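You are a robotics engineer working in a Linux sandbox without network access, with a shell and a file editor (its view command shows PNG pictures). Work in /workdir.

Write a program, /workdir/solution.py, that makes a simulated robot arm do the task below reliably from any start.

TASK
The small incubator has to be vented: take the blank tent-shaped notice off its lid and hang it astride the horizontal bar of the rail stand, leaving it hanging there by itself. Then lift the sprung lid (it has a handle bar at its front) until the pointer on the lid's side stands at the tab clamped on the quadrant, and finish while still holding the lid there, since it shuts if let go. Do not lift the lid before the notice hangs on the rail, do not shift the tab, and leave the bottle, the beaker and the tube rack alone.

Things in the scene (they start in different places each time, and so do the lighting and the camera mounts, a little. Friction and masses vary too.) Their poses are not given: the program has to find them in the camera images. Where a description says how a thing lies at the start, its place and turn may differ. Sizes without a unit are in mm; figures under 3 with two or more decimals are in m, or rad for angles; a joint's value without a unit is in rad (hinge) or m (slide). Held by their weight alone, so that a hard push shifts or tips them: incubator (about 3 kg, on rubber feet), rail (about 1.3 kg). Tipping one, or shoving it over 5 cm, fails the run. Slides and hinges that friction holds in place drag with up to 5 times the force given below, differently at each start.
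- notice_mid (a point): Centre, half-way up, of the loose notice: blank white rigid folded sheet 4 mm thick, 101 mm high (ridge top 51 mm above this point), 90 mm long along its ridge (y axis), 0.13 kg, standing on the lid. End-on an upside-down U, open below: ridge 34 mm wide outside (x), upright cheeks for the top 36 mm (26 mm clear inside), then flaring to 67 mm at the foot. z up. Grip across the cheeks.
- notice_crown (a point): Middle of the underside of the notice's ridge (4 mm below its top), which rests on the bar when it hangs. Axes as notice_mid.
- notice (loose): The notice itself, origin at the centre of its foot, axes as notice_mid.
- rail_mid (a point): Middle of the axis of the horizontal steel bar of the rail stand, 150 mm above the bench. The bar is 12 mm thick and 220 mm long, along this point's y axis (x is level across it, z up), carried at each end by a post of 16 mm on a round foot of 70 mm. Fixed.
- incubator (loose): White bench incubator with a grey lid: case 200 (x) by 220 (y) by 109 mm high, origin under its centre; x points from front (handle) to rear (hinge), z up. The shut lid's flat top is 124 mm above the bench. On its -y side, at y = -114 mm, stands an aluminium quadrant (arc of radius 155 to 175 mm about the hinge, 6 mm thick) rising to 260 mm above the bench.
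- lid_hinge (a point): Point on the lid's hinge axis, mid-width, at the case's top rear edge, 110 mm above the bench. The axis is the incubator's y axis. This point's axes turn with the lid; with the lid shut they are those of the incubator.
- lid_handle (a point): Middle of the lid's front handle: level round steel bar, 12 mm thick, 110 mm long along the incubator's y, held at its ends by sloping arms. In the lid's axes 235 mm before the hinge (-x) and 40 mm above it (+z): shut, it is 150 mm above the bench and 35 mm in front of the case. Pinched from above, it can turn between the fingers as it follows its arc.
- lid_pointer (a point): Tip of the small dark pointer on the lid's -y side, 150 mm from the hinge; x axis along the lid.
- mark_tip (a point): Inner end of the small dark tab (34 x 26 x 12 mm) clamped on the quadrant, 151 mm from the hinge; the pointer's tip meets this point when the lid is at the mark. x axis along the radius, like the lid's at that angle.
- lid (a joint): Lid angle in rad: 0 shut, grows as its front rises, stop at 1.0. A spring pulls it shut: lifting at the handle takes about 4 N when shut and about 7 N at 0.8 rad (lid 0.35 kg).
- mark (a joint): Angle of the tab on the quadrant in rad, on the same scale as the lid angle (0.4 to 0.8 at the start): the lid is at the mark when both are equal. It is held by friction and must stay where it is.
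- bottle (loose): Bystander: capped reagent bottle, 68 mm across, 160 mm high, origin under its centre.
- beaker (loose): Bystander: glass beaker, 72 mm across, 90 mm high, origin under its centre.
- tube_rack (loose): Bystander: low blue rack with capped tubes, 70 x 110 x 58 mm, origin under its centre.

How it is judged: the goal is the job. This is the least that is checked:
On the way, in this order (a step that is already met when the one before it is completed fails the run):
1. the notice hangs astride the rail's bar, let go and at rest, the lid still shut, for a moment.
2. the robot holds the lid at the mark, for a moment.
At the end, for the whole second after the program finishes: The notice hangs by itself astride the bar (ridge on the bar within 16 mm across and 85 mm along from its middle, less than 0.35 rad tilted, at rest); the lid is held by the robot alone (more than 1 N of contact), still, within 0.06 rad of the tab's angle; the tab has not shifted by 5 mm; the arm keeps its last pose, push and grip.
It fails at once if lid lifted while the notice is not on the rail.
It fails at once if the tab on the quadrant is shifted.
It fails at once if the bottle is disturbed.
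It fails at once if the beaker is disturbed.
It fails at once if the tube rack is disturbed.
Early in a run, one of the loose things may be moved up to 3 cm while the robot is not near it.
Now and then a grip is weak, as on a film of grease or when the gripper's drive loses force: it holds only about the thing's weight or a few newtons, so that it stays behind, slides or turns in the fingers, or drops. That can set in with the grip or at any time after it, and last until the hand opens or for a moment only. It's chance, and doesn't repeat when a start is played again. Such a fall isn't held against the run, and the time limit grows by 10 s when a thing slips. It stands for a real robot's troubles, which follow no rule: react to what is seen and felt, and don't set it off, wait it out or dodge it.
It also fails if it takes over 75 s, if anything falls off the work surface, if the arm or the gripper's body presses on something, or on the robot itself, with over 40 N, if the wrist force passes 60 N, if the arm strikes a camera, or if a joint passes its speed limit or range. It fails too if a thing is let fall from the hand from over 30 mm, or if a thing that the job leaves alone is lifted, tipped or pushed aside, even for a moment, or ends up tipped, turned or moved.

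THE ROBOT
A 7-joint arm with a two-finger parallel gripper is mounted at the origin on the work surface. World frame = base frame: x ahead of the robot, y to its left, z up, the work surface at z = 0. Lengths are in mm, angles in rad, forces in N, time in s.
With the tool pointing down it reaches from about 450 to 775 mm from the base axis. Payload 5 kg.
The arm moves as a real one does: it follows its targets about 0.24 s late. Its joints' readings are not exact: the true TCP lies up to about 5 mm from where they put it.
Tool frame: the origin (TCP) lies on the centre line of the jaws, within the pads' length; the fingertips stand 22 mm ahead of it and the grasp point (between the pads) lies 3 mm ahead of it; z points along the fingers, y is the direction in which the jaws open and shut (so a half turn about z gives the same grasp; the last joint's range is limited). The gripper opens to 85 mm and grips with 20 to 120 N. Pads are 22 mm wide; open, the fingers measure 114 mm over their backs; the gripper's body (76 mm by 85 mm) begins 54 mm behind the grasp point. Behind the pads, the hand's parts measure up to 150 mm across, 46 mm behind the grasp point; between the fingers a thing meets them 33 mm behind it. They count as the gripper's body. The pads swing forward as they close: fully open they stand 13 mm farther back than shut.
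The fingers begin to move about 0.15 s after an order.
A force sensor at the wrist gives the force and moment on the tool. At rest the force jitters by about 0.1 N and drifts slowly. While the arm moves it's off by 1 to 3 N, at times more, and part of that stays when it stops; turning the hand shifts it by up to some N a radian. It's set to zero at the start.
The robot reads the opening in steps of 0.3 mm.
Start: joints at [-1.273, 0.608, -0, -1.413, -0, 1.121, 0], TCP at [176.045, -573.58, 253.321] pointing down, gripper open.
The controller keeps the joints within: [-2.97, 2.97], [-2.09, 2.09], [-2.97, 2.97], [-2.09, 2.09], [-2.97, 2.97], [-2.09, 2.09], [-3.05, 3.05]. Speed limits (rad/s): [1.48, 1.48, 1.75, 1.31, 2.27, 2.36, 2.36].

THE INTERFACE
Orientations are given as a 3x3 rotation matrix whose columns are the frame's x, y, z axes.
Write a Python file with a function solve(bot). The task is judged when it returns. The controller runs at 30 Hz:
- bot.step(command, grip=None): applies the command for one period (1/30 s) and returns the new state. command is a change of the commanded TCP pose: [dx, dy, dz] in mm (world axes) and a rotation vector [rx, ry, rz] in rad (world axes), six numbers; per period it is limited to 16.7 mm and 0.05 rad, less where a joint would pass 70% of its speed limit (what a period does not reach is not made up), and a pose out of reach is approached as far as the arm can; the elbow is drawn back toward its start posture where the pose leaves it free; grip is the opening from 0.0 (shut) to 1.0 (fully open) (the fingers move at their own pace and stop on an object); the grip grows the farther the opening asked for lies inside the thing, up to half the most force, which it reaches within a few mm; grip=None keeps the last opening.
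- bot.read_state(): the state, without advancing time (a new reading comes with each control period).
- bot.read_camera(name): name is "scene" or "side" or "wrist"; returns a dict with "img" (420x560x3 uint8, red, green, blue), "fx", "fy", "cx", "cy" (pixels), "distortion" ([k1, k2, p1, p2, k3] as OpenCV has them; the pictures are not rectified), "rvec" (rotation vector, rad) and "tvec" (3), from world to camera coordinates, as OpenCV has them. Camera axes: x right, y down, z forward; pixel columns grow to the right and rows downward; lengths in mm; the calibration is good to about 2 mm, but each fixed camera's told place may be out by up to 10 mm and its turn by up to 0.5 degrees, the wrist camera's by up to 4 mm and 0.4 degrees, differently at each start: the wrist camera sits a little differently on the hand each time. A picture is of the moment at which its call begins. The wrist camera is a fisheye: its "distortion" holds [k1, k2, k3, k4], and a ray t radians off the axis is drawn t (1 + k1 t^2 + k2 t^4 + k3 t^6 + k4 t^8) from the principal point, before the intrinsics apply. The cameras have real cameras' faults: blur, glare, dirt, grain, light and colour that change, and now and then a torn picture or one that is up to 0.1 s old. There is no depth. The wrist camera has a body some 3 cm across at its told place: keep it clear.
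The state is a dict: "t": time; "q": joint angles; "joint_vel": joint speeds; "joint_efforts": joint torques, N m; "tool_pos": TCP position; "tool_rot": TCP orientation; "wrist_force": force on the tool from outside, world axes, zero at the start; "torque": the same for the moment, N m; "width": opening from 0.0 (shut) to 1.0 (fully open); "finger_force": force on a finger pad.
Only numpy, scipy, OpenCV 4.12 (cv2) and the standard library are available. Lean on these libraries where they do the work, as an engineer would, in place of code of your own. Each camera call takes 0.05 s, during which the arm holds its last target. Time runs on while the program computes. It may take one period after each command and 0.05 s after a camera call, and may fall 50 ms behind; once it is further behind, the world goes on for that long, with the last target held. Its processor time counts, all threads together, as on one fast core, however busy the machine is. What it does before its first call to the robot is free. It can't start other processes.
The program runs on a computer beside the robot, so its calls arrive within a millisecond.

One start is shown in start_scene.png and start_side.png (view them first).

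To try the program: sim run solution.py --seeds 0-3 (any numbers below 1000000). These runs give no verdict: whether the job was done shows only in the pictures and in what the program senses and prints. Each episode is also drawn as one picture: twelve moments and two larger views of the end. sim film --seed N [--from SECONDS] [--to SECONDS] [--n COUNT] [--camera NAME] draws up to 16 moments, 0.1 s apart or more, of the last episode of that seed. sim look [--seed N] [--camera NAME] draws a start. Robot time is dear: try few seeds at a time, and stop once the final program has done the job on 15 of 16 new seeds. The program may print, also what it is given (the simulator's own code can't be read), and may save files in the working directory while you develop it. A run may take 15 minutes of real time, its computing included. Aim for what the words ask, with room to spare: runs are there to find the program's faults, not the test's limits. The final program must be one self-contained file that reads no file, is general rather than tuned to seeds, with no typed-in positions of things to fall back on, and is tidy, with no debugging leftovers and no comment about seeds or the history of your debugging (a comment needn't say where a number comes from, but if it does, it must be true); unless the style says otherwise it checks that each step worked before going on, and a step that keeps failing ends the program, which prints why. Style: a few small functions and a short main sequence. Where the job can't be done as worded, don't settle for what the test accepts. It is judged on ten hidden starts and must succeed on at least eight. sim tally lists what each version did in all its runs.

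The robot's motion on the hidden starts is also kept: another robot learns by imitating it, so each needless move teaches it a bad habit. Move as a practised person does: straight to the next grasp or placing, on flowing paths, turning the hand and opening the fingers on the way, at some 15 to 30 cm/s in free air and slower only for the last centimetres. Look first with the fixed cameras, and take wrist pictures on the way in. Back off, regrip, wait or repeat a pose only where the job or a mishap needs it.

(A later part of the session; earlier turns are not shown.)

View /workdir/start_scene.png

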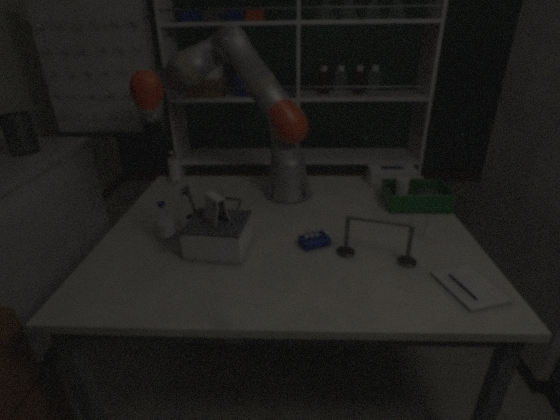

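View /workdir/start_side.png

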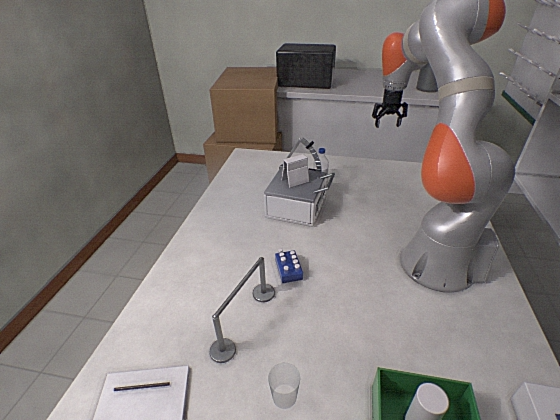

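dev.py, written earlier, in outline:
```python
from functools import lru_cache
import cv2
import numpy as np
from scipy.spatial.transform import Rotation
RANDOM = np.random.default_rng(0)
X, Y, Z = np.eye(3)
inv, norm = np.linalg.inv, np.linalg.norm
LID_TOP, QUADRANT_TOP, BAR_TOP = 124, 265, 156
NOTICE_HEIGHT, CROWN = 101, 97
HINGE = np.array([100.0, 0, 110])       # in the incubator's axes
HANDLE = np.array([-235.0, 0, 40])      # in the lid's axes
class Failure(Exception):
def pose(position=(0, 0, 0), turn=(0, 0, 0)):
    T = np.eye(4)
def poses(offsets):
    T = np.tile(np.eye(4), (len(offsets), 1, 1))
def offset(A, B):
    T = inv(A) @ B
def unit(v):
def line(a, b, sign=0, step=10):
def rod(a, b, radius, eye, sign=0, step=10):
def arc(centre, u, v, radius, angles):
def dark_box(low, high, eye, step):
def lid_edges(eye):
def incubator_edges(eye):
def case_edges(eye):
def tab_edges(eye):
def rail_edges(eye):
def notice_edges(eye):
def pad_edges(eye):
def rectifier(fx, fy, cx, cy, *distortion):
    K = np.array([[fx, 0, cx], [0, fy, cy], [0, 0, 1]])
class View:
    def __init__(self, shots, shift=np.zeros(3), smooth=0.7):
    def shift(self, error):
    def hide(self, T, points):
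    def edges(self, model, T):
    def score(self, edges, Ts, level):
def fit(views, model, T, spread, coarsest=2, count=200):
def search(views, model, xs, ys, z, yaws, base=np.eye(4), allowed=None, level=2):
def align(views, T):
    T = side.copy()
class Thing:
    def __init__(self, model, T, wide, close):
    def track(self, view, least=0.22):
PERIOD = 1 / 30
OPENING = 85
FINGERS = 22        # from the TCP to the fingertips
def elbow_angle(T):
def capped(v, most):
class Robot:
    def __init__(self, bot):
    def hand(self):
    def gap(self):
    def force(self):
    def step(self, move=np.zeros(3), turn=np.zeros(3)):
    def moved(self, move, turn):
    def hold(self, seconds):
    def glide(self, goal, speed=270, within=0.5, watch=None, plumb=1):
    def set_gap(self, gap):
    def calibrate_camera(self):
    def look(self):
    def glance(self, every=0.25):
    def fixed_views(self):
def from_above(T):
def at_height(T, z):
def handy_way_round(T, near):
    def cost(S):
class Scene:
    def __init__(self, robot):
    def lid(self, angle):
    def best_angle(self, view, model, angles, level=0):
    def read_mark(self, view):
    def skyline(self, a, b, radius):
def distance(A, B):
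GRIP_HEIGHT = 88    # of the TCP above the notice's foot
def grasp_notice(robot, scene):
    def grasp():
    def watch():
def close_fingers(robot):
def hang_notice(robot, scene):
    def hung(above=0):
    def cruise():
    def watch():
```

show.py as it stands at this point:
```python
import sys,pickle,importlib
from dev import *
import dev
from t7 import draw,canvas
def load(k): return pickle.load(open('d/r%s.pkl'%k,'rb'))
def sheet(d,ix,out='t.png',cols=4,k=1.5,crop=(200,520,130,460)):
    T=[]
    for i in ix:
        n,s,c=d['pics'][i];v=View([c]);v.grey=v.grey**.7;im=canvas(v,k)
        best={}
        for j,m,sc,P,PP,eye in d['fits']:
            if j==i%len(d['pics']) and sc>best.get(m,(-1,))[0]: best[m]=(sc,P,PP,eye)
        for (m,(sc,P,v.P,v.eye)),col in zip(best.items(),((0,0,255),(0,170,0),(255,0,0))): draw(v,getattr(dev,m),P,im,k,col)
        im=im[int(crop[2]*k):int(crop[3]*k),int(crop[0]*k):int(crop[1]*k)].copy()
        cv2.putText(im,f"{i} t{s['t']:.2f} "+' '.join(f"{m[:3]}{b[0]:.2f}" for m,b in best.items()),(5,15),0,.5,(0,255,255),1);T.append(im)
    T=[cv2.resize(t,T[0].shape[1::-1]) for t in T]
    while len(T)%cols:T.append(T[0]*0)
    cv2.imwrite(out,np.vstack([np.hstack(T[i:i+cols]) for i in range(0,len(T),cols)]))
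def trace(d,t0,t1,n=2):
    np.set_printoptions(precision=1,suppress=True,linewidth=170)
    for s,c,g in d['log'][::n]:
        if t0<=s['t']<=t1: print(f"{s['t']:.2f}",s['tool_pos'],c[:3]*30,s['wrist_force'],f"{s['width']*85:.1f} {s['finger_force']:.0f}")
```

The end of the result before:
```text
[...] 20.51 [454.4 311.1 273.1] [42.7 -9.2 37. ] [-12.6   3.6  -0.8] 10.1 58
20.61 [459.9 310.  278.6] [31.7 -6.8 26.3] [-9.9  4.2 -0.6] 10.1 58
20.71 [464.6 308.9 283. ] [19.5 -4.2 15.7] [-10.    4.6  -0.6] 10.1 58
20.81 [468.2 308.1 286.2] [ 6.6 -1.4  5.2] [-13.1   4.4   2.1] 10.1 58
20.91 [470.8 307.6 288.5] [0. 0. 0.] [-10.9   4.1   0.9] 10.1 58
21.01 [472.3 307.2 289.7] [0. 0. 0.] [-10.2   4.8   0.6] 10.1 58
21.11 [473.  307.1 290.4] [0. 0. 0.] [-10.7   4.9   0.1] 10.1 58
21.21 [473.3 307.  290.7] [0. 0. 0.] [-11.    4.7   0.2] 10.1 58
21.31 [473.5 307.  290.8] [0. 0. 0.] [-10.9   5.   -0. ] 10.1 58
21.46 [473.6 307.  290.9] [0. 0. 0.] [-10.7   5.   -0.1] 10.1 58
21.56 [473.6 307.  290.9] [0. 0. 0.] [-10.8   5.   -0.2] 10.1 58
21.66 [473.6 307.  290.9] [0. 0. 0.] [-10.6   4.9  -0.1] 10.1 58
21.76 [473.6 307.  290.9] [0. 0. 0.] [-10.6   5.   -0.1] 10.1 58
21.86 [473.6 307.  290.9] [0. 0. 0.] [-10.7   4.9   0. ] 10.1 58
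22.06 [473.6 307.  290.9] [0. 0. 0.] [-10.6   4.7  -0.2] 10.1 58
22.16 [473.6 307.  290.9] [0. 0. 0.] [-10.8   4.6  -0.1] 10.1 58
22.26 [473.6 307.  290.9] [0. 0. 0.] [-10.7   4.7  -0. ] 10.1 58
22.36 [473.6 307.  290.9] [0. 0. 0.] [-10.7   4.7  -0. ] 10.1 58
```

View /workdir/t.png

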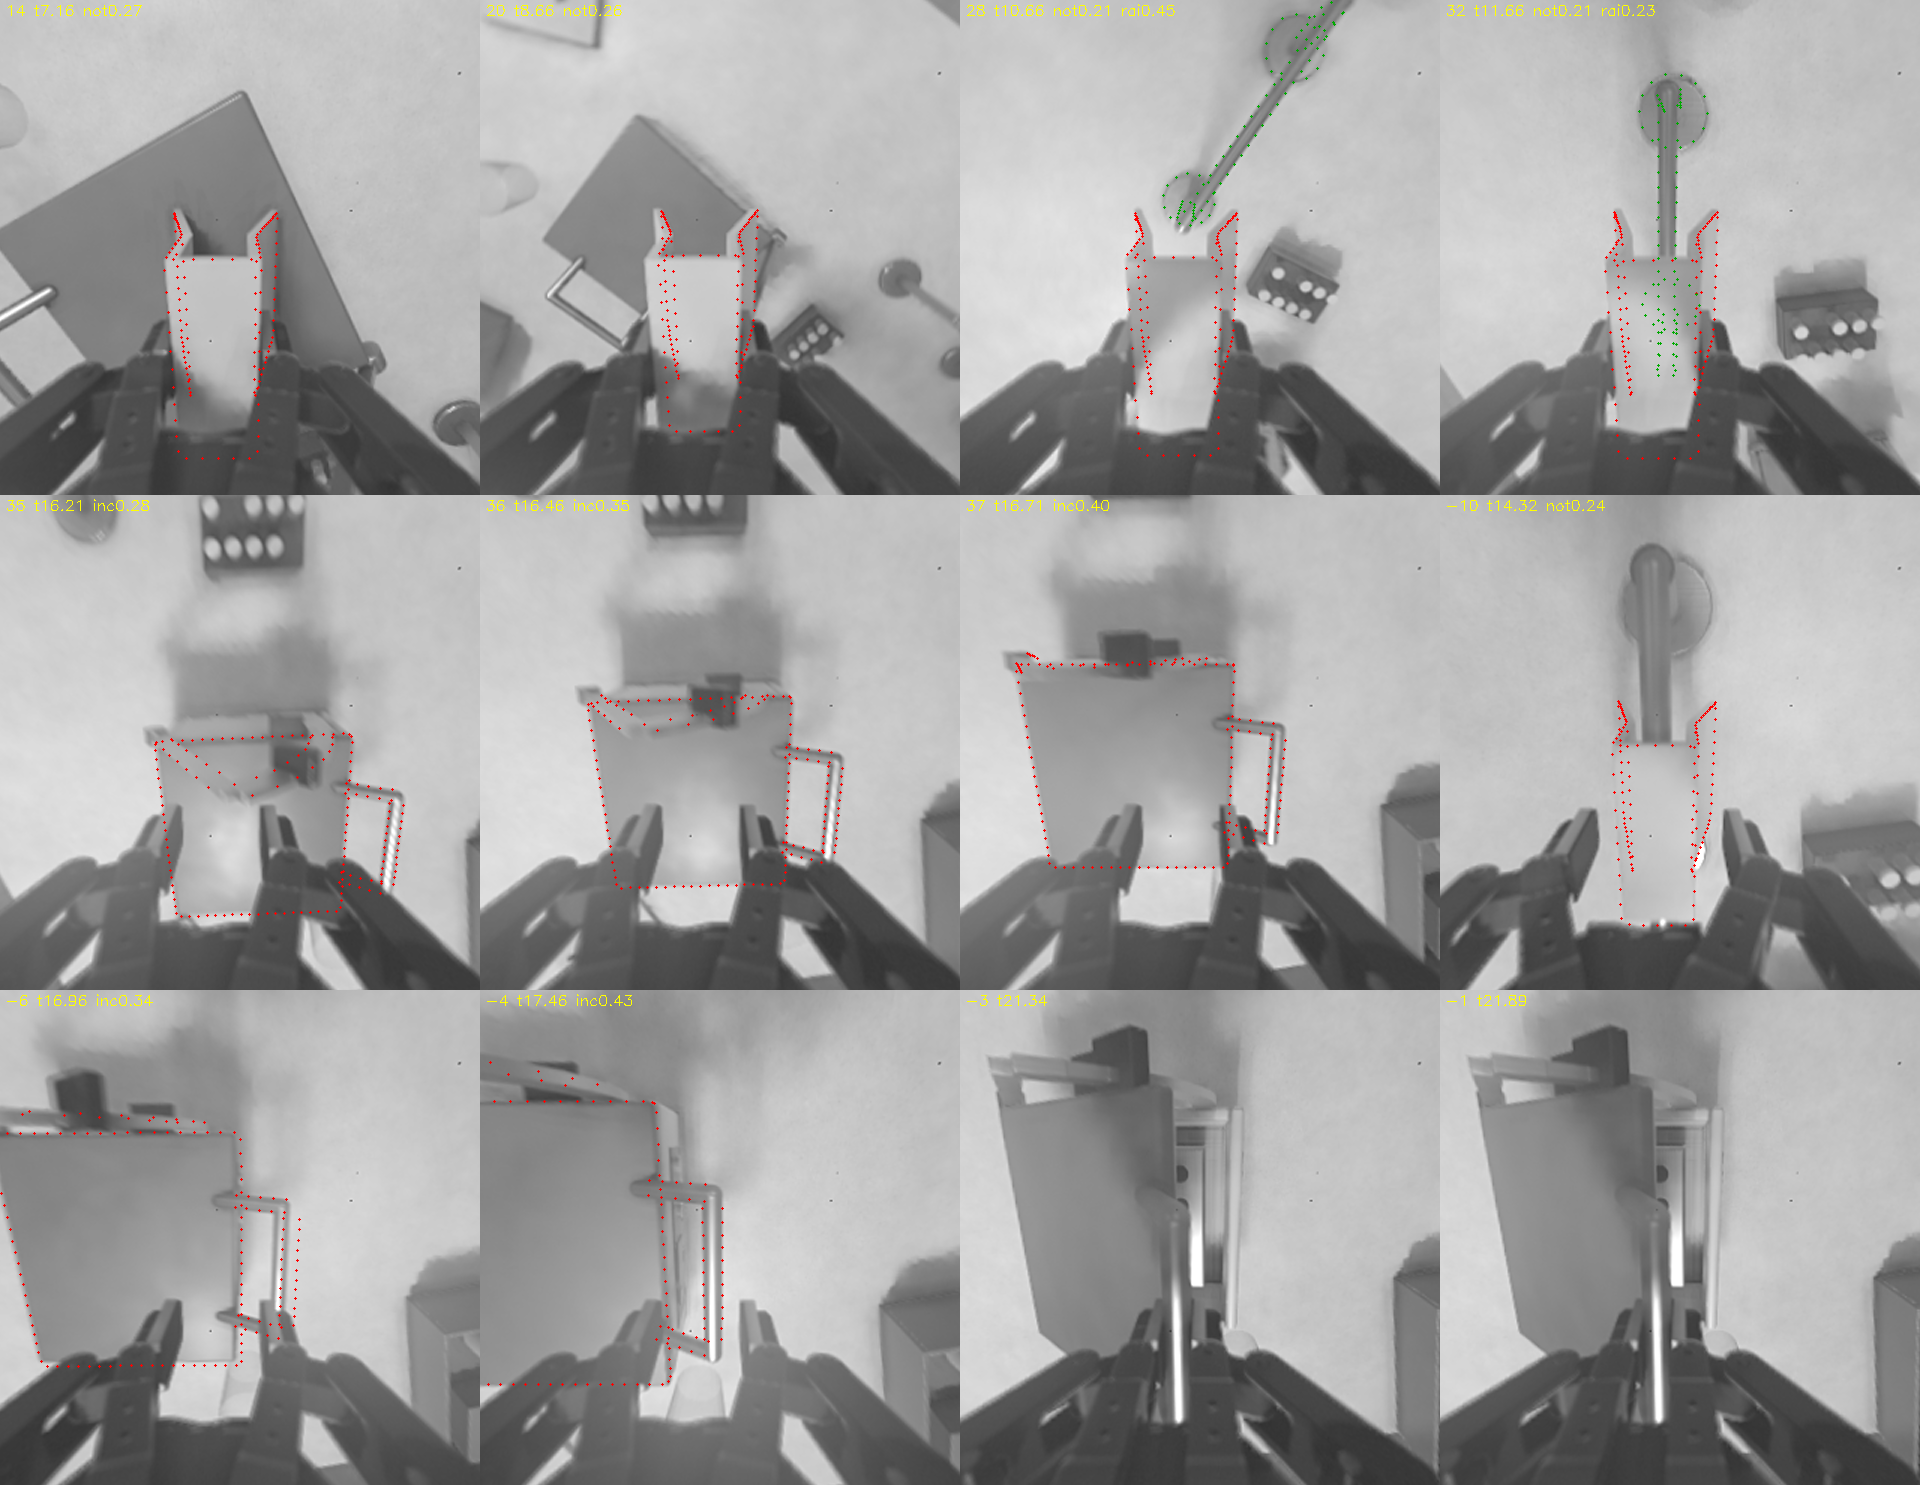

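```bash
cd /workdir; cat > t8.py <<'E'
from show import *
np.set_printoptions(precision=3,suppress=True,linewidth=170)
T=[]
for key,mark in ((48318,.743),(49413,.56)):
    d=load(key)
    inc=[f for f in d['fits'] if f[1]=='incubator_edges'];
    for f in inc[1::2]: print(f[0],round(f[2],2),f[3][:3,3],np.arctan2(f[3][1,0],f[3][0,0]))
    I=inc[-1][3]
    pf=d['fits'][0];s0=d['pics'][0][1];o=s0['tool_rot'].T@(pf[3][:3,3]-s0['tool_pos'])
    n,s,c=d['pics'][-1];v=View([c]);v.shift(s['tool_rot']@o)
    L0=I@pose(HINGE,mark*Y)
    sc,L=fit([v],lid_edges,L0,(5,5,5,0,.04,.02));print('lid',sc,offset(L0,L),inv(I)@L[:,3])
    sc,Tb=fit([v],tab_edges,L,(0,0,0,0,.05,0));print('tab',sc,offset(L,Tb))
    v.grey=v.grey**.7;im=canvas(v,4);draw(v,lid_edges,L,im,4);draw(v,tab_edges,Tb,im,4,(0,255,255));T.append(im[130*4:330*4,200*4:400*4])
    n,s,c=d['pics'][-2];v=View([c]);p=v.P@I@[-10,-50,200,1];p=p[:2]/p[2]
    T.append(cv2.resize(cv2.getRectSubPix(c['img'][...,::-1].copy(),(100,100),tuple(p)),(800,800),interpolation=cv2.INTER_CUBIC))
cv2.imwrite('t.png',np.vstack([np.hstack(T[:2]),np.hstack(T[2:])]))
trace(d,9.5,11,2);trace(d,14.5,18,4)
E
python3 t8.py
```

View /workdir/t.png

```text
6 0.3 [524.5   307.563  -4.016] -0.20778044979330912
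7 0.45 [522.176 295.131  -3.238] -0.21030056971754754
8 0.57 [522.571 295.974  -2.807] -0.20296393932375548
9 0.54 [522.344 296.621  -3.195] -0.20570321095658342
10 0.48 [522.851 296.772  -2.119] -0.20937037537130732
11 0.4 [523.079 297.416  -1.465] -0.20661156653212132
12 0.38 [522.574 297.734  -2.008] -0.2101467673931275
35 0.27 [520.287 296.07   -1.003] -0.20085344068845112
36 0.35 [520.07  297.856  -2.598] -0.2002478160869003
37 0.4 [519.718 296.029  -2.389] -0.2220835000459767
38 0.34 [513.206 298.063   3.402] -0.20801654091874977
39 0.43 [519.507 297.203  -4.374] -0.21139799875306178
40 0.43 [519.763 296.859  -4.442] -0.21195884198186948
Traceback (most recent call last):
  File "/workdir/t8.py", line 12, in <module>
    sc,L=fit([v],lid_edges,L0,(5,5,5,0,.04,.02));print('lid',sc,offset(L0,L),inv(I)@L[:,3])
         ~~~^^^^^^^^^^^^^^^^^^^^^^^^^^^^^^^^^^^^
  File "/workdir/dev.py", line 582, in fit
    r=_fit(views,model,T,*a,**k); _fits.append((len(_B.pics)-1,model.__name__,r[0],r[1],views[0].P.copy(),views[0].eye.copy())); return r
                                                    ^^^^^^^
AttributeError: 'NoneType' object has no attribute 'pics'
```

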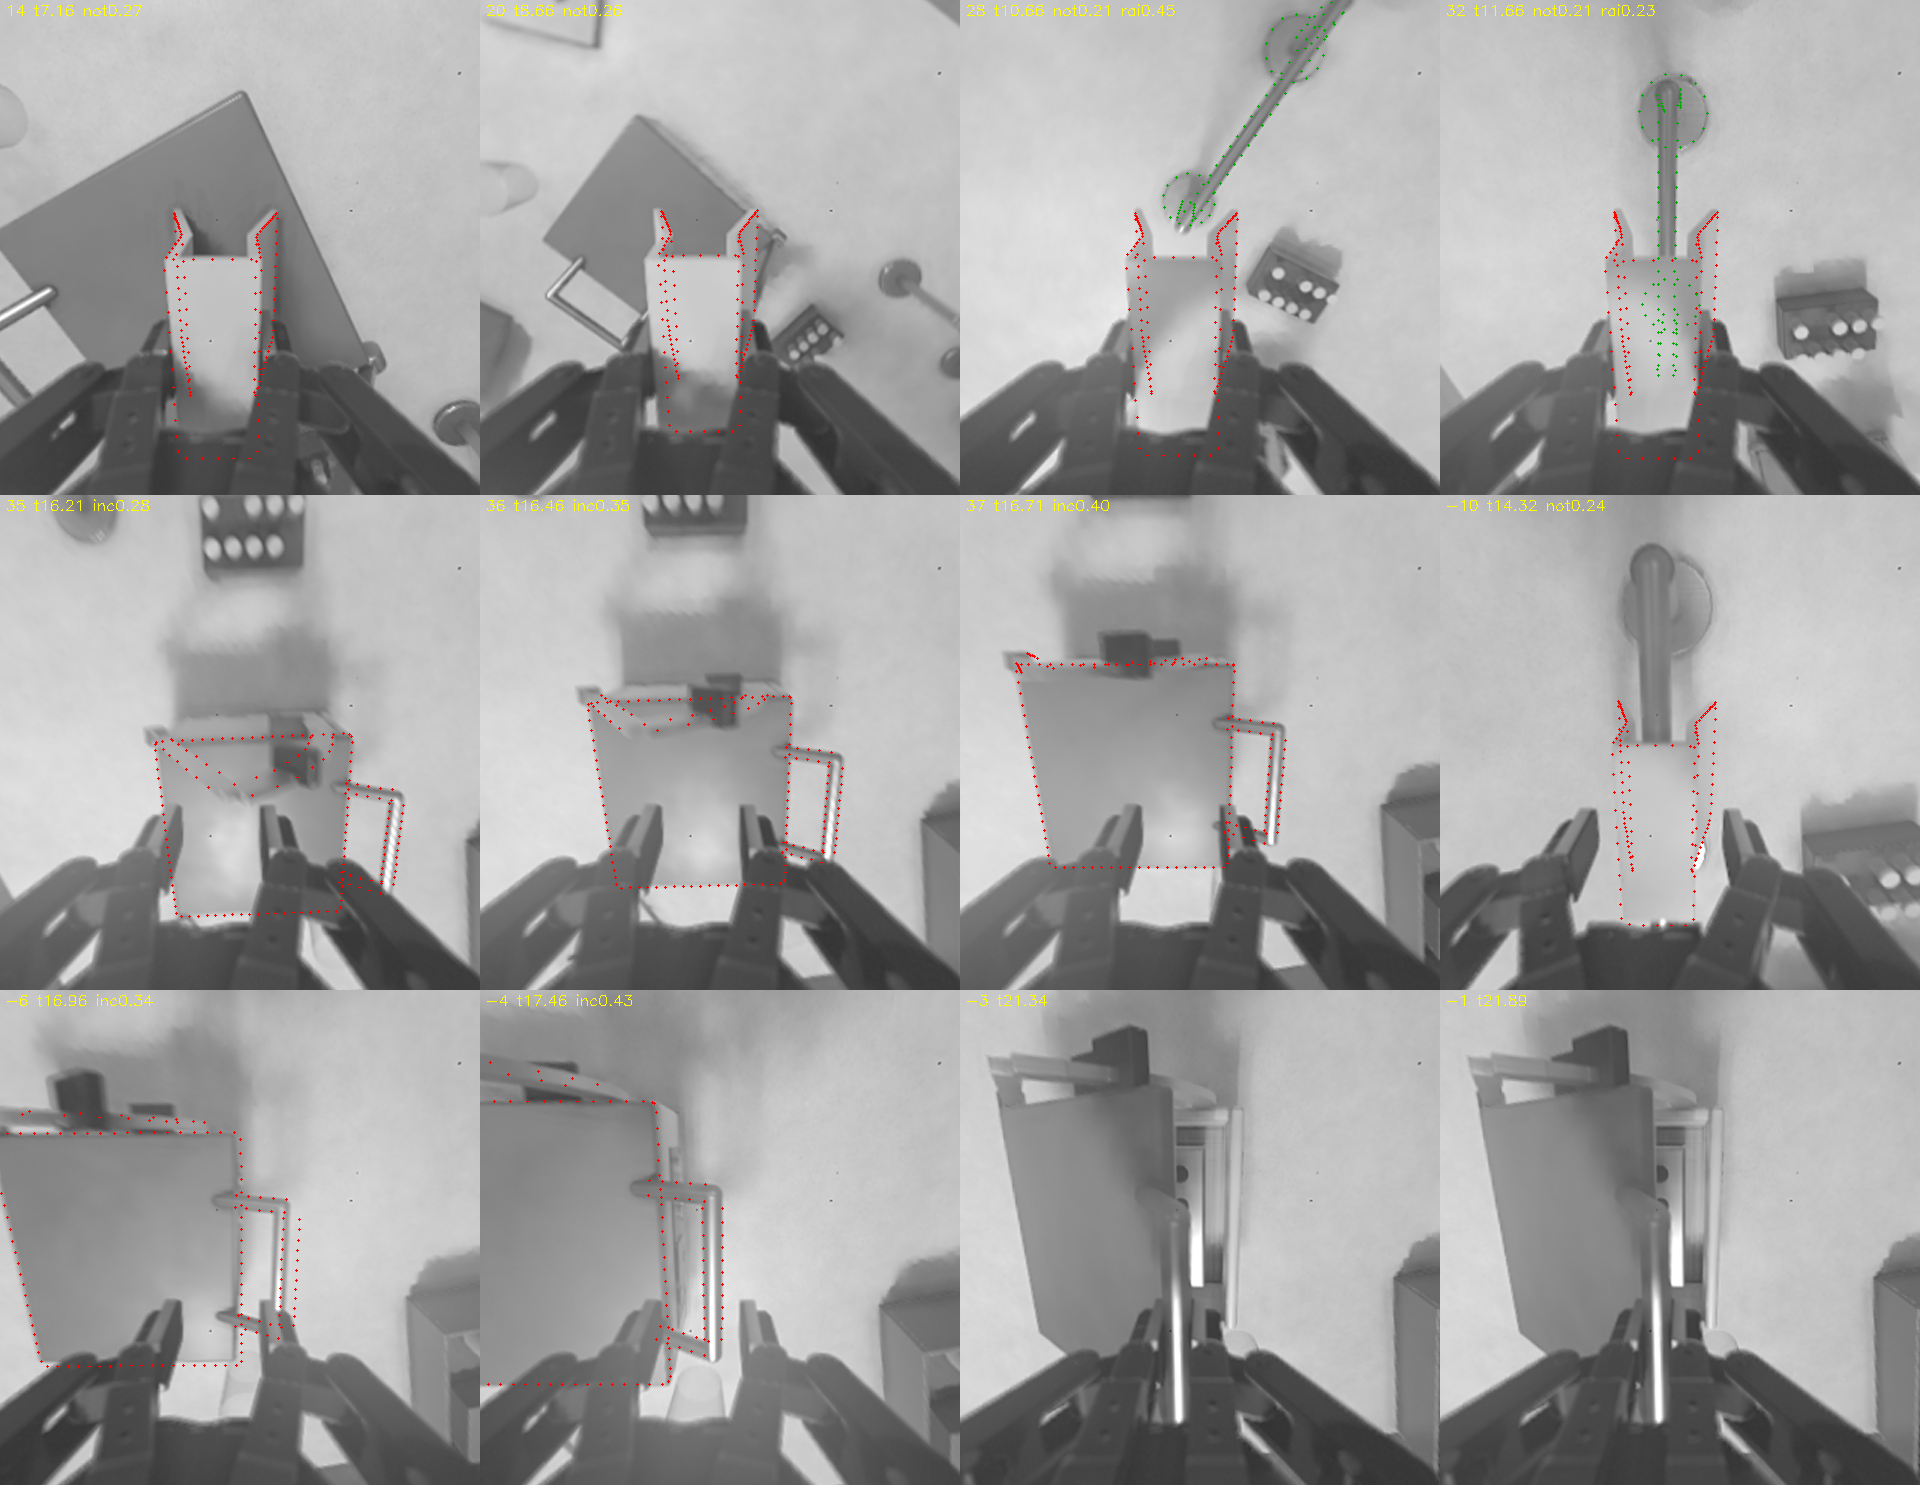

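```bash
cd /workdir; cat part1.py part2.py > solution.py; sed -i 's/^from dev import/from solution import/; s/^import dev/import solution as dev/' show.py; python3 t8.py | tail -n +14
```

View /workdir/t.png

```text
lid 0.37180096 [-0.695 -3.789  3.313  0.     0.019 -0.001] [101.73   -3.789 112.91    1.   ]
tab 0.28890914 [-0.     0.     0.    -0.    -0.041  0.   ]
6 0.25 [ 599.206 -129.802   -1.455] 0.04193141052879128
7 0.25 [ 597.768 -130.688    3.098] 0.039598436348860504
8 0.27 [ 599.103 -129.852    1.545] 0.03605380298363805
9 0.29 [ 599.807 -130.883   -0.566] 0.041869247754252624
10 0.34 [ 600.32  -130.18     0.585] 0.05286616527028197
11 0.37 [ 599.661 -126.566   -1.658] 0.04072176642205656
12 0.35 [ 599.377 -126.048   -2.27 ] 0.03585542520119072
28 0.45 [ 599.008 -126.744   -3.783] 0.038384681750360125
29 0.43 [ 598.708 -128.02    -2.553] 0.04109954314451151
30 0.35 [ 595.872 -127.475    0.61 ] 0.04168663040053358
31 0.39 [ 598.652 -130.042   -2.067] 0.05216639672985671
32 0.39 [ 599.309 -129.973   -3.197] 0.04302731307707462
lid 0.42803746 [-4.378  0.066  3.504 -0.    -0.074 -0.002] [ 98.152   0.066 115.294   1.   ]
tab 0.2502636 [ 0.    -0.     0.    -0.     0.003  0.   ]
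9.54 [637.2 232.5 150.4] [ -0.   0. -12.] [ 0.2 -0.6 -1.6] 33.3 60
9.61 [637.2 232.5 149.6] [ -0.   0. -12.] [-0.  -0.6 -1.8] 33.3 60
9.68 [637.2 232.5 148.8] [ -0.   0. -12.] [ 0.1 -0.8 -1.8] 33.3 60
9.74 [637.2 232.5 147.9] [ -0.   0. -12.] [ 0.3 -0.8 -1.6] 33.3 60
9.81 [637.2 232.5 147.1] [ -0.   0. -12.] [ 0.2 -0.5 -2. ] 33.3 60
9.88 [637.2 232.5 146.4] [ -0.   0. -12.] [ 0.1 -0.6 -2. ] 33.3 60
9.94 [637.2 232.5 145.6] [ -0.   0. -12.] [ 0.1 -0.7 -1.5] 33.3 60
10.01 [637.2 232.5 144.7] [ -0.   0. -12.] [ 0.1 -0.5 -2. ] 33.3 60
10.07 [637.1 232.5 143.9] [ -0.   0. -12.] [ 0.4  0.1 -2.2] 33.3 60
10.14 [637.2 232.5 143.1] [ -0.   0. -12.] [-0.2 -0.3 -1.9] 33.3 60
10.21 [637.2 232.5 142.3] [ -0.   0. -12.] [ 0.2 -0.6 -2. ] 33.3 60
10.28 [637.2 232.5 141.5] [ -0.   0. -12.] [ 0.4 -1.  -2.1] 33.3 60
10.34 [637.2 232.5 140.8] [ -0.   0. -12.] [-2.9 -2.   9.6] 33.3 61
10.41 [637.4 232.6 140.6] [-0.2 -0.2 30.1] [-5.6 -2.9 23.9] 33.3 63
10.47 [637.6 232.6 140.6] [-0.  -0.   7.5] [-6.5 -3.1 26.2] 33.3 63
10.54 [637.5 232.6 140.6] [0. 0. 0.] [-5.1 -2.3 20.8] 33.3 63
10.61 [637.5 232.6 140.7] [0. 0. 0.] [-3.3 -1.7 15. ] 33.3 62
10.68 [637.3 232.6 140.5] [0. 0. 0.] [-0.4 -0.5 -1. ] 39.2 0
10.74 [637.3 232.5 140.4] [0. 0. 0.] [ 0.1 -0.5 -0.7] 49.0 0
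10.81 [637.2 232.5 140.4] [0. 0. 0.] [-0.1 -0.5 -0.5] 58.5 0
10.88 [637.2 232.5 140.5] [0. 0. 0.] [ 0.  -0.6 -0.5] 60.1 0
10.94 [637.2 232.5 140.5] [0. 0. 0.] [ 0.  -0.6 -0.4] 60.1 0
14.57 [ 464.1 -136.9  145.8] [0. 0. 0.] [2.  0.1 1.7] 10.1 58
14.71 [ 464.  -136.9  145.6] [1.7 0.1 9.8] [1.1 0.4 3.2] 10.1 58
14.84 [ 464.  -136.9  145.7] [ 6.5  0.3 35.1] [ 0.6 -0.   1.9] 10.1 58
14.97 [ 464.3 -136.8  147.4] [12.3  0.6 58.2] [ 2.2 -0.3 -5.5] 10.1 58
15.11 [ 465.2 -136.7  151.9] [19.6  1.  77.5] [ 2.7  0.  -5.3] 10.1 58
15.24 [ 466.8 -136.7  159.3] [28.1  1.4 91.8] [-0.2 -1.1 -6.3] 10.1 58
15.38 [ 469.2 -136.6  169. ] [ 37.    1.9 100. ] [-0.4 -1.  -7.1] 10.1 58
15.51 [ 472.8 -136.5  180.6] [ 44.9   2.3 101.8] [-4.1 -2.2 -6.1] 10.1 58
15.64 [ 477.3 -136.3  193.2] [50.4  2.5 97.4] [-8.1 -2.9 -3.5] 10.1 58
15.78 [ 483.  -136.   206.3] [52.2  2.6 87.6] [-10.   -2.9  -3.8] 10.1 58
15.91 [ 489.4 -135.7  218.9] [49.3  2.5 73.6] [-10.5  -2.9  -3.5] 10.1 58
16.04 [ 496.  -135.4  230.3] [41.7  2.1 56.5] [-11.7  -4.   -3.3] 10.1 58
16.18 [ 502.3 -135.1  240.1] [29.7  1.5 37.6] [-10.3  -4.1  -2.7] 10.1 58
16.31 [ 507.6 -134.8  247.7] [14.6  0.7 17.7] [-11.8  -3.5   0.3] 10.1 58
16.44 [ 511.4 -134.7  252.9] [0. 0. 0.] [-10.9  -3.9  -1.7] 10.1 58
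16.57 [ 513.4 -134.5  255.5] [0. 0. 0.] [-9.9 -4.2 -2.8] 10.1 58
16.71 [ 514.2 -134.5  256.6] [0. 0. 0.] [-9.8 -4.7 -3.2] 10.1 58
16.84 [ 514.5 -134.5  257. ] [0. 0. 0.] [-11.7  -4.1  -0.7] 10.1 58
17.02 [ 514.6 -134.5  257.2] [0. 0. 0.] [-11.7  -4.7  -0.6] 10.1 58
17.16 [ 514.6 -134.5  257.2] [0. 0. 0.] [-11.7  -4.6  -0.6] 10.1 58
17.29 [ 514.6 -134.5  257.2] [0. 0. 0.] [-11.7  -4.6  -0.6] 10.1 58
17.43 [ 514.7 -134.5  257.2] [0. 0. 0.] [-11.8  -4.6  -0.5] 10.1 58
17.66 [ 514.6 -134.5  257.2] [0. 0. 0.] [-11.8  -4.7  -0.5] 10.1 58
17.79 [ 514.6 -134.5  257.2] [0. 0. 0.] [-11.7  -4.6  -0.5] 10.1 58
17.93 [ 514.6 -134.6  257.3] [0. 0. 0.] [-11.6  -4.7  -0.3] 10.1 58
```

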